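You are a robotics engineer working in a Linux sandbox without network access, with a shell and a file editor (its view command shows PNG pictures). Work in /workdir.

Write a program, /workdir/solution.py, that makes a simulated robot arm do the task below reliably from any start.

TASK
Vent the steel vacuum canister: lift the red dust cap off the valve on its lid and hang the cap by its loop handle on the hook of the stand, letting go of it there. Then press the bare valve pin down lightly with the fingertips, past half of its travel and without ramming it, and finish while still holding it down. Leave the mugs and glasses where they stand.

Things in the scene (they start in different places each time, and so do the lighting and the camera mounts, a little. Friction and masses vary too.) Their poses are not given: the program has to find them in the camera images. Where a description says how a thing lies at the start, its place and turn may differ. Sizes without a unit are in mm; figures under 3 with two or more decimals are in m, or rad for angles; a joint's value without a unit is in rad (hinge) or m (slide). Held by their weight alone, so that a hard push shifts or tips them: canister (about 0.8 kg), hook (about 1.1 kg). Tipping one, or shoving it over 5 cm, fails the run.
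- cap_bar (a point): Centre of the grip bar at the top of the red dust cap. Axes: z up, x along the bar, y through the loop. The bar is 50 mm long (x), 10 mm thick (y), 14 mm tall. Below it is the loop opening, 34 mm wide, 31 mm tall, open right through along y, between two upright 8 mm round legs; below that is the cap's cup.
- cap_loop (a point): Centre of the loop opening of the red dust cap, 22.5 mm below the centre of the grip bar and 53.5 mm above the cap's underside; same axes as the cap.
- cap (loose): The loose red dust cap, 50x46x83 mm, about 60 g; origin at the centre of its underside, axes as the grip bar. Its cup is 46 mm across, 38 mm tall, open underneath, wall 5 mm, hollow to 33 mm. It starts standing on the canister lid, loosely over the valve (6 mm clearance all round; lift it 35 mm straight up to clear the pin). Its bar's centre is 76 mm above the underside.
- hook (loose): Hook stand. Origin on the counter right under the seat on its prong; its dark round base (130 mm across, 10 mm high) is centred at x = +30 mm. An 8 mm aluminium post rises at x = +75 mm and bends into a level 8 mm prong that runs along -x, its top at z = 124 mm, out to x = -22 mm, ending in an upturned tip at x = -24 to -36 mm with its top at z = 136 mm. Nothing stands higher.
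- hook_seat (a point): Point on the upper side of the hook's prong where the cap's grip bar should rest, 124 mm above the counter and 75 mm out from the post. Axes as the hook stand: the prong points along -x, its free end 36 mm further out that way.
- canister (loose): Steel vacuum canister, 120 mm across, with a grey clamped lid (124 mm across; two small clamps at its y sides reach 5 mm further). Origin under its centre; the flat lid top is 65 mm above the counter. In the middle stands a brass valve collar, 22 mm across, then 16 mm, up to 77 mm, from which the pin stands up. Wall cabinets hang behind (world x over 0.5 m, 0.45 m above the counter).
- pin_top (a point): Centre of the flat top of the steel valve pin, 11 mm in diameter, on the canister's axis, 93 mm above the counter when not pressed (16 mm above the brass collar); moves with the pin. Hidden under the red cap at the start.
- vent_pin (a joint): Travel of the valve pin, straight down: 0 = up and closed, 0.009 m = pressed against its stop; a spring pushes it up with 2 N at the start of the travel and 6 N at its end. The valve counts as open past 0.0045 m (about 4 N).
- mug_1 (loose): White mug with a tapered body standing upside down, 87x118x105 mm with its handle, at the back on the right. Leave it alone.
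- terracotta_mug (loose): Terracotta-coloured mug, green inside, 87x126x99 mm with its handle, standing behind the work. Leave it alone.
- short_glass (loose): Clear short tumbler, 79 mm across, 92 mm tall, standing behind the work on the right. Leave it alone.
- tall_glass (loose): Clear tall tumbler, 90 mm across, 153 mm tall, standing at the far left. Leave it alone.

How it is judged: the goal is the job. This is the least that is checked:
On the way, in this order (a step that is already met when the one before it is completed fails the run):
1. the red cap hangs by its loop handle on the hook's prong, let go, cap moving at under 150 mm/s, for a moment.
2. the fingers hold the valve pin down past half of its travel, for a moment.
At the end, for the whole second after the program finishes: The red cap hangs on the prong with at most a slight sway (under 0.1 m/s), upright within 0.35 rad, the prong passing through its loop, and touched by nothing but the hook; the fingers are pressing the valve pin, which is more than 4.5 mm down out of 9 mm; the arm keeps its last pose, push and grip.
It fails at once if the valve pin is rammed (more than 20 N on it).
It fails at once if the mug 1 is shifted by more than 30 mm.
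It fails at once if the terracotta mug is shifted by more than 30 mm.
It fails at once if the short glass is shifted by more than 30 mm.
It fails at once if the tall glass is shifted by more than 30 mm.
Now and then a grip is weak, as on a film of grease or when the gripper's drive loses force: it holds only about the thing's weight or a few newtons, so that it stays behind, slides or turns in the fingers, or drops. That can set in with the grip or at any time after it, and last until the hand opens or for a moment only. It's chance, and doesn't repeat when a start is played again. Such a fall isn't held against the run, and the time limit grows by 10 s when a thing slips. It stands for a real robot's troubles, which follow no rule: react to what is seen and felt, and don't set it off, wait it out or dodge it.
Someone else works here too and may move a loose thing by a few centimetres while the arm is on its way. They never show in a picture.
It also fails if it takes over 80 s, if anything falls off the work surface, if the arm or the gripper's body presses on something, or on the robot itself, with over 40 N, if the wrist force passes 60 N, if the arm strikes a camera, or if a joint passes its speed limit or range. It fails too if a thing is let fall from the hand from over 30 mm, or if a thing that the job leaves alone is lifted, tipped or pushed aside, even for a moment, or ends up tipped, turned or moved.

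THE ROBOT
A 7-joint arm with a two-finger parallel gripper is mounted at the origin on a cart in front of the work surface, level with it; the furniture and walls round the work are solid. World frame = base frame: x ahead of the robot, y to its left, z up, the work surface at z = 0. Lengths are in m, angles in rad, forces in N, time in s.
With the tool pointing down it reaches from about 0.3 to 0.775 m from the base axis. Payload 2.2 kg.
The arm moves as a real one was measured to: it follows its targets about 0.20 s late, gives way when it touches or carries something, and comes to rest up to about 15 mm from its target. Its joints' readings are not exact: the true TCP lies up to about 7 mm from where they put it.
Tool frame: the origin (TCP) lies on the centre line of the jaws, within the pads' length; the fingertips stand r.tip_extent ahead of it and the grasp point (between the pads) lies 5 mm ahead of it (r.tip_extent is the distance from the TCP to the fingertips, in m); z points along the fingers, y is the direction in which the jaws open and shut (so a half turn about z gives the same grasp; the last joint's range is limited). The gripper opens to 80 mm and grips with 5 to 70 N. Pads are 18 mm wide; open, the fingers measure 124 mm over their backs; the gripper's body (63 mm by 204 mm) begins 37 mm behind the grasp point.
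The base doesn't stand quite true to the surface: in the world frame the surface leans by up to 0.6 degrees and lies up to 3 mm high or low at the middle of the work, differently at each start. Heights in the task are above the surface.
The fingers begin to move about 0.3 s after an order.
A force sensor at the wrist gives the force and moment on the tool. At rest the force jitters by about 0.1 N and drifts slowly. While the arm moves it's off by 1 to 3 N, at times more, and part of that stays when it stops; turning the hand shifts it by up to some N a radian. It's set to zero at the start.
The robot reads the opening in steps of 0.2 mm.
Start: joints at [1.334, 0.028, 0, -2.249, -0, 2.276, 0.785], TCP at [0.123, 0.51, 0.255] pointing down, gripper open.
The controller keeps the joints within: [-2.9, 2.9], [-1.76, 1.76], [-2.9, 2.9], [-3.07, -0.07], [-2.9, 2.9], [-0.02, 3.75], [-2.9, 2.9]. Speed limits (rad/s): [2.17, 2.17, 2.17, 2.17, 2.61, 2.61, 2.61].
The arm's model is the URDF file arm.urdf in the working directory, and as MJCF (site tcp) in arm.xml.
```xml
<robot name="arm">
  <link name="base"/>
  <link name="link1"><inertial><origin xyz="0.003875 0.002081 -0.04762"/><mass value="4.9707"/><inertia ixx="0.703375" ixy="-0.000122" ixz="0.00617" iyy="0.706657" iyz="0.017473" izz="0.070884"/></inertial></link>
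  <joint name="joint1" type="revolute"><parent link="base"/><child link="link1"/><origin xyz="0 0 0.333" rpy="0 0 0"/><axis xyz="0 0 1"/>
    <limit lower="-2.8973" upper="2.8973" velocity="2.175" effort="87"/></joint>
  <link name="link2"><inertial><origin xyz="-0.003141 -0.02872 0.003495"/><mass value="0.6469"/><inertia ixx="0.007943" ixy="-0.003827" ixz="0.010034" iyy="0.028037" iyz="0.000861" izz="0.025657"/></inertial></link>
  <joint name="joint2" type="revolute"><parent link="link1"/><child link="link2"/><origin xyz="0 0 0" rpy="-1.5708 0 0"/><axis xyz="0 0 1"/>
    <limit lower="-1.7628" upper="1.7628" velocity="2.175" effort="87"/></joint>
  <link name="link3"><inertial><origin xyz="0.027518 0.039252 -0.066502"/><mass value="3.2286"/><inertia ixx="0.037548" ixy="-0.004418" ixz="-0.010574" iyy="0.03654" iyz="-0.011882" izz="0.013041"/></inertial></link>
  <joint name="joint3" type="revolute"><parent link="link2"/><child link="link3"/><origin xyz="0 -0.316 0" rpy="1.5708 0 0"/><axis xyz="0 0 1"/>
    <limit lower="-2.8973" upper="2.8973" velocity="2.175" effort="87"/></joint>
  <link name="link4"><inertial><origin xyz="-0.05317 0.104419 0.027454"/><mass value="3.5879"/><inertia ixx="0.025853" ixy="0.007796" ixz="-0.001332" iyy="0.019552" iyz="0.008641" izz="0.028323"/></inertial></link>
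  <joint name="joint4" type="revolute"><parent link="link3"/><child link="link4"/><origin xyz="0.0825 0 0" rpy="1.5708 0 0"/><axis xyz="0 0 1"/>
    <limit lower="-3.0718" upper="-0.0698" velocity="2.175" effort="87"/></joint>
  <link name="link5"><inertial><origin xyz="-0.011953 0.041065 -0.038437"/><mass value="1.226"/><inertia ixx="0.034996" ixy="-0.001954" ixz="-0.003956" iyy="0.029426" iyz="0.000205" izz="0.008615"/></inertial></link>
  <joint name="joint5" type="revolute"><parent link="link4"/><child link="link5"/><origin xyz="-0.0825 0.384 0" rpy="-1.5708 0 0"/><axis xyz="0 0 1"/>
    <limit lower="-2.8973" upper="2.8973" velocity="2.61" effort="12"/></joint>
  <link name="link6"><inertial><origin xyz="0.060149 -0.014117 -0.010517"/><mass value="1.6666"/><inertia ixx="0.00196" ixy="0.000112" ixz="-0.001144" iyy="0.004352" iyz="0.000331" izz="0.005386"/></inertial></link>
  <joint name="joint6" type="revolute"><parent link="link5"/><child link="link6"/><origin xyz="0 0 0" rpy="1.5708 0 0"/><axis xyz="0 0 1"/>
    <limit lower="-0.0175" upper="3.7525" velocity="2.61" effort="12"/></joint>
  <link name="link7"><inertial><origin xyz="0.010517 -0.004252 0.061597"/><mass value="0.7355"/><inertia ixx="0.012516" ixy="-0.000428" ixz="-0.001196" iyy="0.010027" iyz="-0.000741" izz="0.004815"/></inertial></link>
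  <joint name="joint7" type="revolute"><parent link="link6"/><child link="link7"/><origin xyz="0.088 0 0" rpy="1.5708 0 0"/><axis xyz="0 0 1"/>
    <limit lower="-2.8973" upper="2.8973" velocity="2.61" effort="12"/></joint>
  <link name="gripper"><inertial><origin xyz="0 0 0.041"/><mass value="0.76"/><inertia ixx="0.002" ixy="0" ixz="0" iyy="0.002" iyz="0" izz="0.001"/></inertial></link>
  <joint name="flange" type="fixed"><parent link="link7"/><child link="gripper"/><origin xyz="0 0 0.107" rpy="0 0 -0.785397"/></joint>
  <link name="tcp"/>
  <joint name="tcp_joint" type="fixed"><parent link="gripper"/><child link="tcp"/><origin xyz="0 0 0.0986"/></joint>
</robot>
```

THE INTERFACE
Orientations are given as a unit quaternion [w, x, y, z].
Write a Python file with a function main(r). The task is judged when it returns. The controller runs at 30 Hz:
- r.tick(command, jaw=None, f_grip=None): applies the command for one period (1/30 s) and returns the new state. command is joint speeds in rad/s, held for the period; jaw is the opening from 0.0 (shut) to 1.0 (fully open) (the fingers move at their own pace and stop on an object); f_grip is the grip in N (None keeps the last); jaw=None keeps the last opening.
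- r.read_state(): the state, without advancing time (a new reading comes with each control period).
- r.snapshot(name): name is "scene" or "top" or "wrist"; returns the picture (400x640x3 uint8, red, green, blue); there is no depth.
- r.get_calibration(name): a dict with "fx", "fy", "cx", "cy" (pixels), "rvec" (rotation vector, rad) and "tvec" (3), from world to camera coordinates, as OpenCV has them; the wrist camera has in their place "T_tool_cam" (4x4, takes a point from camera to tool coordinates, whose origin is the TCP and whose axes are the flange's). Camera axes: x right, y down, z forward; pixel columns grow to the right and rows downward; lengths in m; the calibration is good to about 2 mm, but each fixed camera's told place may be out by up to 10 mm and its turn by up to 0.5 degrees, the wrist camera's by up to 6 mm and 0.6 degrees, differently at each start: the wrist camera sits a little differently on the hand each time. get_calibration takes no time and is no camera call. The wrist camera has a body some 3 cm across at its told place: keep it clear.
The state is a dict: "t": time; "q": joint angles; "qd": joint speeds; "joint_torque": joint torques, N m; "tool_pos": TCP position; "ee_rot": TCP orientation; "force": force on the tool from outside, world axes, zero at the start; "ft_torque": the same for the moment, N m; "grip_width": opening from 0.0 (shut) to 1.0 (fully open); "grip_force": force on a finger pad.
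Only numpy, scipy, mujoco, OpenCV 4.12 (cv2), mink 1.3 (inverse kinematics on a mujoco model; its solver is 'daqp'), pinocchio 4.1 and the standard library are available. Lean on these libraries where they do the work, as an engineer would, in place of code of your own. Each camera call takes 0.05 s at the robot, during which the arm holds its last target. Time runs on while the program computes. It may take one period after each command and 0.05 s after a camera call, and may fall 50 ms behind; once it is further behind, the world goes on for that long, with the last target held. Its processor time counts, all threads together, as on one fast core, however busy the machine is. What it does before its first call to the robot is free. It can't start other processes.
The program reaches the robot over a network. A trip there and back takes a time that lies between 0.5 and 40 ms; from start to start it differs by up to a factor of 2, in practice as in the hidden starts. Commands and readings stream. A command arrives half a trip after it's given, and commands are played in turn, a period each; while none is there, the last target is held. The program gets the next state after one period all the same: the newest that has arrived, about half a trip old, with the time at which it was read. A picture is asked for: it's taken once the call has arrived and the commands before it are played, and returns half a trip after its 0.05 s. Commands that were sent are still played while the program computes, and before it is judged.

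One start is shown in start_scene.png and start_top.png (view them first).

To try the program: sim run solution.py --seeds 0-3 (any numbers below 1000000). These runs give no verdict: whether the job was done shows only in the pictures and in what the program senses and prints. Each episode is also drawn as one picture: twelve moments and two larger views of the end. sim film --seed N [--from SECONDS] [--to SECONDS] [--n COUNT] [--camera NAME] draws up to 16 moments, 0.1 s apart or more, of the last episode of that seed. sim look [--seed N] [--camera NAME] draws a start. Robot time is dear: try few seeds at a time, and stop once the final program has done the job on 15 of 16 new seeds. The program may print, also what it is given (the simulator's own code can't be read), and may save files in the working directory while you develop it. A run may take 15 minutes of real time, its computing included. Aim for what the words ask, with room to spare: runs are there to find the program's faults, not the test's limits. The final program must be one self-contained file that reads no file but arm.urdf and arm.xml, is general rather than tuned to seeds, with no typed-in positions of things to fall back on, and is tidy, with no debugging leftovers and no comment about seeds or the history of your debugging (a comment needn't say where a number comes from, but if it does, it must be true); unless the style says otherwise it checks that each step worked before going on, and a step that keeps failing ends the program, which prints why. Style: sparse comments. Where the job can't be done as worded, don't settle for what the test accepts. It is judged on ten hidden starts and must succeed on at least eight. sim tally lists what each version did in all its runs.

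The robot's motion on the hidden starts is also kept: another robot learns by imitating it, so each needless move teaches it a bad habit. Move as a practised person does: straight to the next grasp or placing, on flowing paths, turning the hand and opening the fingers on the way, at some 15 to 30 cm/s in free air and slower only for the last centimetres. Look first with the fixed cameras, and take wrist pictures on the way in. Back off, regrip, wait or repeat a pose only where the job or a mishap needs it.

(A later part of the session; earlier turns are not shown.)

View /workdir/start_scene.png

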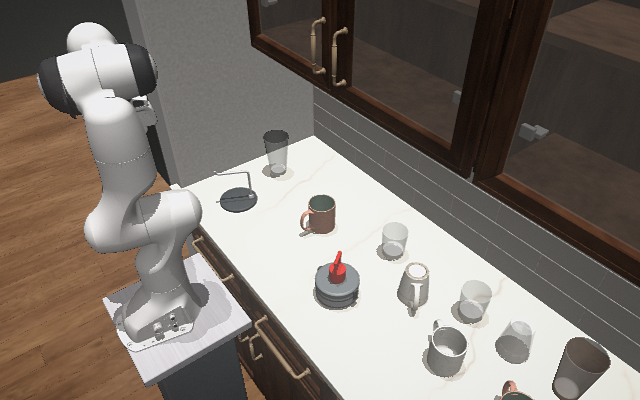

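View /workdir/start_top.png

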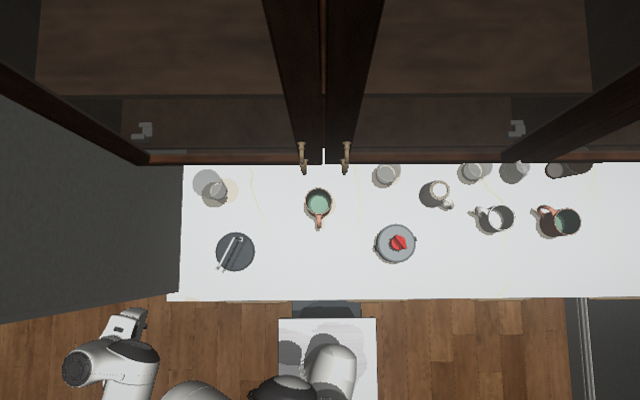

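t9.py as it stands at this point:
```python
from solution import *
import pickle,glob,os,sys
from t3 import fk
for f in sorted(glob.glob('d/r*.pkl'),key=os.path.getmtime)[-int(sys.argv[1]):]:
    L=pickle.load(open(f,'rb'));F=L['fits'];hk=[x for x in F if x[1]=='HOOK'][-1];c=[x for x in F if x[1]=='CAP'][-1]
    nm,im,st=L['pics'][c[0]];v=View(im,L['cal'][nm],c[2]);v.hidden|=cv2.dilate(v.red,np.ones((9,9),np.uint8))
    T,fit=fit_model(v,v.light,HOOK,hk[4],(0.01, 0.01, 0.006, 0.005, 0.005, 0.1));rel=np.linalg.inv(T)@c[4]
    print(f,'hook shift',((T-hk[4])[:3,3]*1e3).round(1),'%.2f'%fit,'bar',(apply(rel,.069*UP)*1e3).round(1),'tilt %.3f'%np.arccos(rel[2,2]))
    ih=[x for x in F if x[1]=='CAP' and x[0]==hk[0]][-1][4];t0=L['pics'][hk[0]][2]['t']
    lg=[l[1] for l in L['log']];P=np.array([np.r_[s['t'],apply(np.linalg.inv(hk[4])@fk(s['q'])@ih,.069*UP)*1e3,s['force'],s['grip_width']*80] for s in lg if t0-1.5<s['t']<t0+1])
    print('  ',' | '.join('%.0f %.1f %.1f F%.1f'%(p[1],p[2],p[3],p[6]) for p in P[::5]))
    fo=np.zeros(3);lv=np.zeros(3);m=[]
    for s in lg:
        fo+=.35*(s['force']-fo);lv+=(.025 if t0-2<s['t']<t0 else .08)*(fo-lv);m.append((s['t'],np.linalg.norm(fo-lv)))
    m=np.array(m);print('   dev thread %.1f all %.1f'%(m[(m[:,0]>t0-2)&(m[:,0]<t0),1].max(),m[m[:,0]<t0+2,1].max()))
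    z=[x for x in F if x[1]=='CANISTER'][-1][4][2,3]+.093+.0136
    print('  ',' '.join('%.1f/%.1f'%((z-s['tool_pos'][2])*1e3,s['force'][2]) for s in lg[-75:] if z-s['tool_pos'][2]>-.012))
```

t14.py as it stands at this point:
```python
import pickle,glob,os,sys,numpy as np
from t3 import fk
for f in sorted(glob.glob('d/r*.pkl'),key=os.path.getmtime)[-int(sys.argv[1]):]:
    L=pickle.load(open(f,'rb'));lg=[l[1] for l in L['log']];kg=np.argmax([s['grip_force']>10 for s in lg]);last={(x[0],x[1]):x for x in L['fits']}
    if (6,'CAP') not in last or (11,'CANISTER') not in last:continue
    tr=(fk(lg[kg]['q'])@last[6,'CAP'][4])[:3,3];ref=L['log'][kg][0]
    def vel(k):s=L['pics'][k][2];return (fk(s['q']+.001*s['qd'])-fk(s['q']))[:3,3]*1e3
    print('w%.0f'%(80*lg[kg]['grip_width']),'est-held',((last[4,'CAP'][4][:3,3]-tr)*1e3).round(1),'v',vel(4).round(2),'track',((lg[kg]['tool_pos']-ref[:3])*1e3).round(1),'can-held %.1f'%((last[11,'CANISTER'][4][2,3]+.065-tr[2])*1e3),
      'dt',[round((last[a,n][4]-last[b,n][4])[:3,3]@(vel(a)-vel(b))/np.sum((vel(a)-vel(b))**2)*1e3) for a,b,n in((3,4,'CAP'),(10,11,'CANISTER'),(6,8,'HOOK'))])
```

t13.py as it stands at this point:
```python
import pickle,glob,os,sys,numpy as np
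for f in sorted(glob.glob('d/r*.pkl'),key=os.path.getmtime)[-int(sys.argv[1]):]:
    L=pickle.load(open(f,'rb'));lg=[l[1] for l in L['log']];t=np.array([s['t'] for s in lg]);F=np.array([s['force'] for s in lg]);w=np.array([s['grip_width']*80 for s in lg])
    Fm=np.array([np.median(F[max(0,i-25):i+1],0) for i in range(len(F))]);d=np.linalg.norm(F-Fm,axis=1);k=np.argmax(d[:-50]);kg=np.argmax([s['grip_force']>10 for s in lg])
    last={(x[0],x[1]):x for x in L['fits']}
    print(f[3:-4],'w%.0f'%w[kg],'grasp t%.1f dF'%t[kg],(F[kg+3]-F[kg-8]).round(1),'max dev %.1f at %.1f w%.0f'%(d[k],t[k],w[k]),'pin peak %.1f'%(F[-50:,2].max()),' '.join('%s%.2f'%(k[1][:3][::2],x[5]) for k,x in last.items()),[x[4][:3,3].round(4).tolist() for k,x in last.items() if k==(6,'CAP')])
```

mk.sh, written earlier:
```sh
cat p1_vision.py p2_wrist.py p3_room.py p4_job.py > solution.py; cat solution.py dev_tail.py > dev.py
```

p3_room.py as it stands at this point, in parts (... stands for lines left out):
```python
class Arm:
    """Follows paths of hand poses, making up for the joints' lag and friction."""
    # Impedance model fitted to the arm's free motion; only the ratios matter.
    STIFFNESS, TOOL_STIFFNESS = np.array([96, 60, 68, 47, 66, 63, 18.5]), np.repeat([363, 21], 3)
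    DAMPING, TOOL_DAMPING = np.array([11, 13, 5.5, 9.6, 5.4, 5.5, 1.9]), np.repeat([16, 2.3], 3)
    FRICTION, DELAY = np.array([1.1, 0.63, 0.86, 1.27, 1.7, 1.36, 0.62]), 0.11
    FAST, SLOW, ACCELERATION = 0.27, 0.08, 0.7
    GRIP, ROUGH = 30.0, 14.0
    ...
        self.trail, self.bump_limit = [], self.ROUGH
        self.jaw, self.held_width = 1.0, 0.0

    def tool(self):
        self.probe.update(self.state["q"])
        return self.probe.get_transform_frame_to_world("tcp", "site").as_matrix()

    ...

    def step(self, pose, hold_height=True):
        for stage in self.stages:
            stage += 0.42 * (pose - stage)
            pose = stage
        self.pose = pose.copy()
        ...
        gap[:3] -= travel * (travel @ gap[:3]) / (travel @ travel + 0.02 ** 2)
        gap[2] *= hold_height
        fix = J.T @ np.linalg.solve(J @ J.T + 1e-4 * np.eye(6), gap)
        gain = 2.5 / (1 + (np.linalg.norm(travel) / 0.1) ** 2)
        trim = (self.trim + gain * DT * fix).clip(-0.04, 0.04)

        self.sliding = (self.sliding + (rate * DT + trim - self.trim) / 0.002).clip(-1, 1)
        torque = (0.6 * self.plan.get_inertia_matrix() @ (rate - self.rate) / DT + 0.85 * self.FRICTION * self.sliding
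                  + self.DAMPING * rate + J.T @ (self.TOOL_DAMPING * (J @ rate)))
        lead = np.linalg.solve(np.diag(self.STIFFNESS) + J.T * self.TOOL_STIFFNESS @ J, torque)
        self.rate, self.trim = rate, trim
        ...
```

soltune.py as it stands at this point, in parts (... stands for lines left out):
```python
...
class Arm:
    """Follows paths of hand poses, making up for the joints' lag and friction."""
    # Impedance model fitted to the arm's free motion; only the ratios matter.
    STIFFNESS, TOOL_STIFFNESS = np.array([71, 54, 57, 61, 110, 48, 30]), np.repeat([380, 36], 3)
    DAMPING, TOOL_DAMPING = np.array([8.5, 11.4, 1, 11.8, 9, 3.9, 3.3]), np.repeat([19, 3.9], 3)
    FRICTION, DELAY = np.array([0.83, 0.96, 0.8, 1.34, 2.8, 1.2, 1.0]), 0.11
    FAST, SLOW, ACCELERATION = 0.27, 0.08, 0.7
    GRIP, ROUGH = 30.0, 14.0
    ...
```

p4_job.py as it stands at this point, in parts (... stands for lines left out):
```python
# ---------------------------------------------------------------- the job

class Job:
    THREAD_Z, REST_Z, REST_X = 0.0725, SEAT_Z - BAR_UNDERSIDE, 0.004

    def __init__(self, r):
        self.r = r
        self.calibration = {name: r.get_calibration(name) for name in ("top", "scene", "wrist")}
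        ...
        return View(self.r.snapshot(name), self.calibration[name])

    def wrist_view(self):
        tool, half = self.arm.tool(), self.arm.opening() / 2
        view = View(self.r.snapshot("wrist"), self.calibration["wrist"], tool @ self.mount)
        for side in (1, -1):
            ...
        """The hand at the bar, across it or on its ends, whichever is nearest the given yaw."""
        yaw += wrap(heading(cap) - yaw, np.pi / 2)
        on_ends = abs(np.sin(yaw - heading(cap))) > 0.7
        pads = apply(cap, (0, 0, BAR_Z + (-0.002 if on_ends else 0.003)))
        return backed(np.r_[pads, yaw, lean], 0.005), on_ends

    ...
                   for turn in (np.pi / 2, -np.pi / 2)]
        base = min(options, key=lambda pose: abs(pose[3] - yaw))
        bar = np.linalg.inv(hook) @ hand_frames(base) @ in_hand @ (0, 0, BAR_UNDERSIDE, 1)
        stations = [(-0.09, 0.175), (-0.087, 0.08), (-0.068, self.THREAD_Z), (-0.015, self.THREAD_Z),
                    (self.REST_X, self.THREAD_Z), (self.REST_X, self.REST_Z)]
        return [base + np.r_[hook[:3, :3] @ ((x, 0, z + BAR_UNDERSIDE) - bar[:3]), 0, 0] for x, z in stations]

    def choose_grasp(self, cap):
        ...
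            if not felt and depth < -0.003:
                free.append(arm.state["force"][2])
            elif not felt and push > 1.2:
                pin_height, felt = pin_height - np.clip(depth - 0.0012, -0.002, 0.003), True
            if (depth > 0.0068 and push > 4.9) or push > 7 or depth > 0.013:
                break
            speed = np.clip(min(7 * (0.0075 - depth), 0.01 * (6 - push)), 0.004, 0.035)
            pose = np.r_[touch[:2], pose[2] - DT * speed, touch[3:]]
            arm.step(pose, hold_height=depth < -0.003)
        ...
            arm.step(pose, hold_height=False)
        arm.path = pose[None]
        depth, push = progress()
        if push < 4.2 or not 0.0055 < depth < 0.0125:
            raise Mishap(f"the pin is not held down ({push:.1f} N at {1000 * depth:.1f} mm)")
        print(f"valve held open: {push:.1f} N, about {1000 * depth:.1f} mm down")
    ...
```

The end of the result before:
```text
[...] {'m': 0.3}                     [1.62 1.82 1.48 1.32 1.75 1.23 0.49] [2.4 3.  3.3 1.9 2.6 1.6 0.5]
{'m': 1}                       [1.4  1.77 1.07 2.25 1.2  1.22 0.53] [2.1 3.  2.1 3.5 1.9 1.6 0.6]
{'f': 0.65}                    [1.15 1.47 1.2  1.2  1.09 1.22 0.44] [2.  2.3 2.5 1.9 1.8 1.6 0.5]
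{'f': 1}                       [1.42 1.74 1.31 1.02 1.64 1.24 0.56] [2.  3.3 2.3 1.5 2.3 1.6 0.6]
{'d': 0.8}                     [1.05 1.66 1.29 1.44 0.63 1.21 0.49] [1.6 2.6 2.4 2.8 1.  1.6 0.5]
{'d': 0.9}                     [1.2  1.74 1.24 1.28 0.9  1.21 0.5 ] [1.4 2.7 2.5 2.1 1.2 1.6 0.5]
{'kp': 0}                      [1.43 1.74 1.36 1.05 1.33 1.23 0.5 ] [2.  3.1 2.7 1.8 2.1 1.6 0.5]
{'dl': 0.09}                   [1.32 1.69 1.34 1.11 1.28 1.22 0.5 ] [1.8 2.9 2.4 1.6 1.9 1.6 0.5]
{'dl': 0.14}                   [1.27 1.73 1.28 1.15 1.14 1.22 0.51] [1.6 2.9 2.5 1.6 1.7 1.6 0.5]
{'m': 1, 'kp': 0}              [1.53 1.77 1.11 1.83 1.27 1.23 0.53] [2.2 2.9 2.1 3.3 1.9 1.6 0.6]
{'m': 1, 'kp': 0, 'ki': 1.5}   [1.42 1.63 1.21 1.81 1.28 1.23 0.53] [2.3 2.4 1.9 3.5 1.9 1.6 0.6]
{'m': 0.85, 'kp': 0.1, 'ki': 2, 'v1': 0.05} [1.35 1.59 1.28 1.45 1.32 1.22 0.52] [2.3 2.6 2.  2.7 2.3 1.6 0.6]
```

```bash
cd /workdir; python - <<'E'
s=open('p3_room.py').read()
s=s.replace("0.42 * (pose","0.38 * (pose").replace("gain = 2.5 /","gain = 2.0 /").replace("0.85 * self.FR","0.75 * self.FR").replace("+ self.DAMPING * rate + J.T @ (self.TOOL_DAMPING * (J @ rate)))","+ 0.9 * (self.DAMPING * rate + J.T @ (self.TOOL_DAMPING * (J @ rate))))")
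s=s.replace("[96, 60, 68, 47, 66, 63, 18.5]), np.repeat([363, 21]","[71, 54, 57, 61, 110, 48, 30]), np.repeat([380, 36]").replace("[11, 13, 5.5, 9.6, 5.4, 5.5, 1.9]), np.repeat([16, 2.3]","[8.5, 11.4, 1, 11.8, 9, 3.9, 3.3]), np.repeat([19, 3.9]").replace("[1.1, 0.63, 0.86, 1.27, 1.7, 1.36, 0.62]","[0.83, 0.96, 0.8, 1.34, 2.8, 1.2, 1.0]")
s=s.replace('''    def tool(self):
        self.probe.update(self.state["q"])''','''    def tool(self, ago=0.0):
        self.probe.update(self.state["q"] - ago * self.state["qd"])''')
open('p3_room.py','w').write(s)
s=open('p4_job.py').read()
s=s.replace("tool, half = self.arm.tool(), ","tool, half = self.arm.tool(ago=self.EXPOSURE_LAG), ").replace("SEAT_Z - BAR_UNDERSIDE, 0.004\n","SEAT_Z - BAR_UNDERSIDE, 0.004\n    EXPOSURE_LAG = 0.008\n")
s=s.replace("(-0.002 if on_ends else 0.003)","(0.0 if on_ends else 0.0055)")
s=s.replace('''        stations = [(-0.09, 0.175), (-0.087, 0.08), (-0.068, self.THREAD_Z), (-0.015, self.THREAD_Z),
                    (self.REST_X, self.THREAD_Z), (self.REST_X, self.REST_Z)]
''','''        across = abs(in_hand[1, 1]) > 0.7
        overhang = across * max(self.r.tip_extent + 0.001 - apply(in_hand, BAR_UNDERSIDE * UP)[2], 0)
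        level = self.THREAD_Z + overhang / 2
        stations = [(-0.09, 0.175), (-0.087, 0.08), (-0.068, level), (-0.015, level),
                    (self.REST_X, level), (self.REST_X, self.REST_Z + overhang)]
''')
s=s.replace("np.clip(depth - 0.0012, -0.002, 0.003)","np.clip(depth - 0.0018, -0.003, 0.002)").replace("(depth > 0.0068 and push > 4.9)","(depth > 0.0066 and push > 4.7)").replace("np.clip(min(7 * (0.0075 - depth), 0.01 * (6 - push)), 0.004, 0.035)","np.clip(min(5 * (0.007 - depth), 0.009 * (5.5 - push)), 0.004, 0.03)")
s=s.replace("if push < 4.2 or","if push < 4.0 or")
open('p4_job.py','w').write(s)
E
sh mk.sh 3.6 4.6; python an.py 0.515_0.010 | head -12| cut -c1-120; sim run dev.py --seeds 16,18,38 | grep -v drawn; python t9.py 3 | cut -c1-700; python t14.py 3; python t13.py 3;  sim run devh.py --seeds 39,40,41 | grep -v drawn
```

View /workdir/a.png

```text
d/r0.515_0.010.pkl
3 wrist 2.06 CAP [408.6 334.2  63. ] [ 0.  -0.1 18.1] fit 0.55 tcp [330. 323. 241.] w 77.9
3 wrist 2.06 CAP [407.4 335.   67.3] [ 0.1 -0.1 17.2] fit 0.94 tcp [330. 323. 241.] w 77.9
4 wrist 2.42 CAP [406.1 333.6  67.6] [ 0.  -0.2 17. ] fit 0.99 tcp [400. 339. 209.] w 77.9
5 wrist 6.47 CAP [ 0.  -0.1 82.4] [-127.1 -127.2   -0. ] fit 0.96 tcp [ 284. -219.  246.] w 49.3
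5 wrist 6.47 HOOK [ 345.9 -257.     6.9] [-0.  -0.1 25.2] fit 0.88 tcp [ 284. -219.  246.] w 49.3
6 wrist 6.85 CAP [ 0.  -0.1 82.5] [-127.1 -127.3    0. ] fit 0.96 tcp [ 265. -286.  220.] w 49.3
6 wrist 6.85 HOOK [ 344.4 -258.     5.3] [-0.  -0.1 25. ] fit 0.89 tcp [ 265. -286.  220.] w 49.3
7 wrist 7.31 CAP [ 0.1 -0.2 82.5] [-127.  -127.3    0. ] fit 0.93 tcp [ 277. -289.  161.] w 49.3
7 wrist 7.31 HOOK [ 343.8 -258.3    5.9] [-0.3 -0.2 25.5] fit 0.94 tcp [ 277. -289.  161.] w 49.3
8 wrist 8.16 CAP [ 0.2 -0.2 82.4] [-1.270e+02 -1.271e+02  1.000e-01] fit 0.91 tcp [ 337. -260.  161.] w 49.3
8 wrist 8.16 HOOK [ 344.3 -258.2    6. ] [-0.3 -0.3 25.8] fit 0.93 tcp [ 337. -260.  161.] w 49.3
seed 16: ran (18.17 s, 0.33 s of it while the program computed)
  peaks (forces smoothed over 0.04 s; joint_speed as a share of its limit): {'wrist_N': 5.68, 'joint_speed': 0.39}; upsets: ['hook was moved 20 mm at 9.1 s']
  printed:
    valve held open: 4.9 N, about 8.0 mm down
    tag 0.494_-0.003
seed 18: ran (17.23 s, 0.37 s of it while the program computed)
  peaks (forces smoothed over 0.04 s; joint_speed as a share of its limit): {'wrist_N': 5.57, 'joint_speed': 0.36}; upsets: ['hook was moved 35 mm at 8.5 s']
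  printed:
    valve held open: 5.1 N, about 7.7 mm down
    tag 0.508_0.020
seed 38: ran (14.51 s, 0.3 s of it while the program computed)
  peaks (forces smoothed over 0.04 s; joint_speed as a share of its limit): {'wrist_N': 6.17, 'joint_speed': 0.4}; upsets: ['hook was moved 34 mm at 5.5 s']
  printed:
    valve held open: 5.1 N, about 8.4 mm down
    tag 0.527_0.011
3 run
d/r0.527_0.011.pkl hook shift [ 0.6 -0.8 -2.6] 0.92 bar [  2.5  -0.6 122.9] tilt 0.019
   -81 47.4 226.1 F1.0 | -86 17.7 206.9 F-1.9 | -85 -0.1 170.6 F-2.5 | -78 1.2 151.4 F-1.8 | -62 4.3 144.8 F-1.3 | -51 2.4 144.1 F-0.7 | -39 0.0 143.4 F-0.5 | -25 -0.7 143.2 F-0.7 | -12 -0.6 142.9 F-0.5 | 1 -0.1 137.0 F-0.6 | 3 -0.2 128.4 F-1.2 | 3 -0.4 124.2 F-0.8 | 3 -0.6 124.0 F0.2 | 4 -1.0 124.8 F-0.4
   dev thread 3.0 all 3.0
   -11.2/-0.5 -9.8/-0.5 -8.6/0.5 -7.4/0.1 -6.3/0.8 -5.3/0.1 -4.3/-0.1 -3.4/0.3 -2.4/0.2 -1.5/0.1 -0.5/0.2 0.5/-0.2 1.3/2.4 2.0/2.6 2.6/2.4 3.2/2.9 3.7/2.9 4.2/3.5 4.6/3.4 5.0/3.5 5.4/3.7 5.8/4.1 6.1/4.3 6.5/4.6 6.8/4.3 7.0/4.6 7.2/4.4 7.4/4.6 7.5/4.4 7.6/4.6 7.7/4.4 7.8/4.8 7.8/4.7 7.9/5.0 8.0/4.9 8.0/4.8 8.1/5.1 8.2/5.1 8.3/5.1 8.4/5.3 8.5/5.1 8.5/5.2 8.6/5.1 8.6/5.3 8.6/5.2 8.7/5.4 8.7/5.3
d/r0.494_-0.003.pkl hook shift [ 0.8  0.3 -1.3] 0.92 bar [  2.1   2.3 122.8] tilt 0.023
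   -116 -1.7 241.4 F0.6 | -105 8.4 200.5 F0.8 | -100 8.7 168.6 F-1.8 | -86 4.8 150.3 F-2.2 | -62 -0.2 144.2 F-0.6 | -51 -0.6 143.3 F-1.5 | -40 0.1 143.2 F-1.6 | -27 0.1 143.2 F-1.2 | -13 -0.4 142.9 F-0.3 | -0 -0.7 136.8 F-0.4 | 2 -0.8 128.1 F-0.2 | 2 -0.6 124.1 F-1.0 | 3 -0.5 124.3 F-0.1 | 5 -0.2 125.8 F-1.3
   dev thread 3.8 all 3.8
   -11.5/-0.3 -9.9/0.2 -8.5/0.3 -7.3/0.5 -6.1/0.4 -5.1/-0.0 -4.1/0.7 -3.1/0.9 -2.2/0.3 -1.2/0.3 -0.3/0.8 0.6/0.7 1.6/1.6 2.4/2.0 3.0/2.4 3.5/2.5 4.0/2.6 4.3/3.2 4.6/3.4 5.0/3.2 5.3/3.2 5.6/3.8 5.9/3.9 6.3/4.1 6.7/4.3 7.0/4.4 7.3/4.3 7.6/4.7 7.9/4.7 8.1/4.6 8.3/4.6 8.4/4.7 8.5/4.9 8.6/5.0 8.6/5.1 8.7/4.9 8.8/5.0 8.8/5.1 8.9/4.9 9.0/5.1 9.0/5.1 9.1/5.1 9.2/5.3 9.2/5.0 9.2/5.2 9.2/5.2 9.2/5.3 9.2/5.2
d/r0.508_0.020.pkl hook shift [ 0.2  0.  -0.8] 0.85 bar [  3.5  -1.5 123.1] tilt 0.041
   -117 -16.5 188.1 F-0.8 | -114 -16.5 162.6 F-1.3 | -105 -14.9 147.6 F-1.1 | -87 -13.4 143.8 F-0.8 | -73 -8.5 145.3 F0.0 | -59 -3.2 146.0 F-0.9 | -46 0.1 145.3 F0.2 | -33 0.9 144.5 F-1.0 | -20 0.7 144.4 F-0.5 | -3 0.3 142.4 F-0.2 | 2 -0.4 134.7 F-0.6 | 2 -1.5 126.0 F-0.4 | 3 -2.0 123.3 F-0.5 | 4 -1.4 124.3 F0.6 | 6 0.2 127.9 F-1.0
   dev thread 2.2 all 2.3
   -11.8/0.3 -10.2/0.4 -8.8/0.3 -7.5/0.4 -6.4/-0.0 -5.3/0.1 -4.3/-0.7 -3.3/-0.1 -2.4/-0.9 -1.5/-0.1 -0.5/0.4 0.3/0.3 1.3/0.7 2.2/1.4 2.9/1.7 3.6/2.4 4.1/2.6 4.5/2.6 4.9/3.5 5.2/3.7 5.6/3.7 5.9/3.5 6.2/4.0 6.6/4.0 7.0/3.6 7.3/4.1 7.7/4.2 8.0/4.4 8.3/4.4 8.5/4.9 8.7/4.9 8.9/4.7 9.0/4.9 9.1/5.0 9.2/5.0 9.2/4.8 9.3/4.9 9.3/5.1 9.4/5.1 9.4/5.2 9.4/5.3 9.4/5.3 9.4/5.2 9.5/5.1 9.4/5.3
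w49 est-held [ 0.4 -0.8 -4.3] v [ 0.13  0.   -0.16] track [-0.9 -0.2 -1.1] can-held 0.4 dt [-2, -5, -20]
w10 est-held [ 0.7  0.4 -0.1] v [-0.04 -0.09 -0.11] track [-0.3  0.1 -0.4] can-held 0.0 dt [-3, -13, -8]
w10 est-held [ 0.7  0.1 -1.6] v [-0.01 -0.12 -0.15] track [-0.6 -0.4 -0.4] can-held 0.2 dt [-21, 3, 65]
0.527_0.011 w49 grasp t3.9 dF [-0.1  0.   0.5] max dev 5.5 at 6.1 w49 pin peak 5.4 CP0.87 CP0.78 CP0.94 HO0.75 CP0.95 HO0.82 CP0.91 HO0.83 CP0.87 HO0.83 CP0.92 CN0.84 CN0.81 [[0.0007, 0.001, 0.0756]]
0.494_-0.003 w10 grasp t5.9 dF [ 0.3  0.5 -0.5] max dev 5.1 at 9.1 w10 pin peak 5.3 CP0.91 CP0.85 CP0.97 HO0.95 CP0.99 HO0.98 CP0.97 HO0.94 CP0.83 HO0.93 CP0.83 CN0.87 CN0.92 [[0.0001, 0.001, 0.086]]
0.508_0.020 w10 grasp t5.2 dF [ 0.  -0.3 -0.5] max dev 4.3 at 4.2 w45 pin peak 5.3 CP0.76 CP0.97 CP0.96 HO0.81 CP0.98 HO0.92 CP0.96 HO0.92 CP0.82 HO0.91 CP0.85 CN0.54 CN0.72 [[-0.0235, -0.0, 0.081]]
seed 39: ran (15.2 s, 0.3 s of it while the program computed)
  peaks (forces smoothed over 0.04 s; joint_speed as a share of its limit): {'wrist_N': 5.47, 'joint_speed': 0.5}
  printed:
    forced drop at 8.9 (+4.1)
    valve held open: 5.1 N, about 7.6 mm down
    tag 0.496_0.012
seed 40: ran (23.58 s, 0.62 s of it while the program computed)
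  peaks (forces smoothed over 0.04 s; joint_speed as a share of its limit): {'wrist_N': 9.22, 'joint_speed': 0.49}
  printed:
    forced drop at 9.3 (+4.1)
    the cap is not in the hand; looking again
    valve held open: 5.1 N, about 7.7 mm down
    tag 0.501_-0.007
seed 41: ran (24.04 s, 0.89 s of it while the program computed)
  peaks (forces smoothed over 0.04 s; joint_speed as a share of its limit): {'wrist_N': 6.19, 'joint_speed': 0.39}; upsets: ['hook was moved 15 mm at 15.0 s']
  printed:
    forced drop at 7.5 (+4.0)
    the cap slipped out of the fingers; looking again
    the cap slipped out of the fingers; looking again
    valve held open: 5.4 N, about 7.5 mm down
    tag 0.519_-0.003
3 run
```

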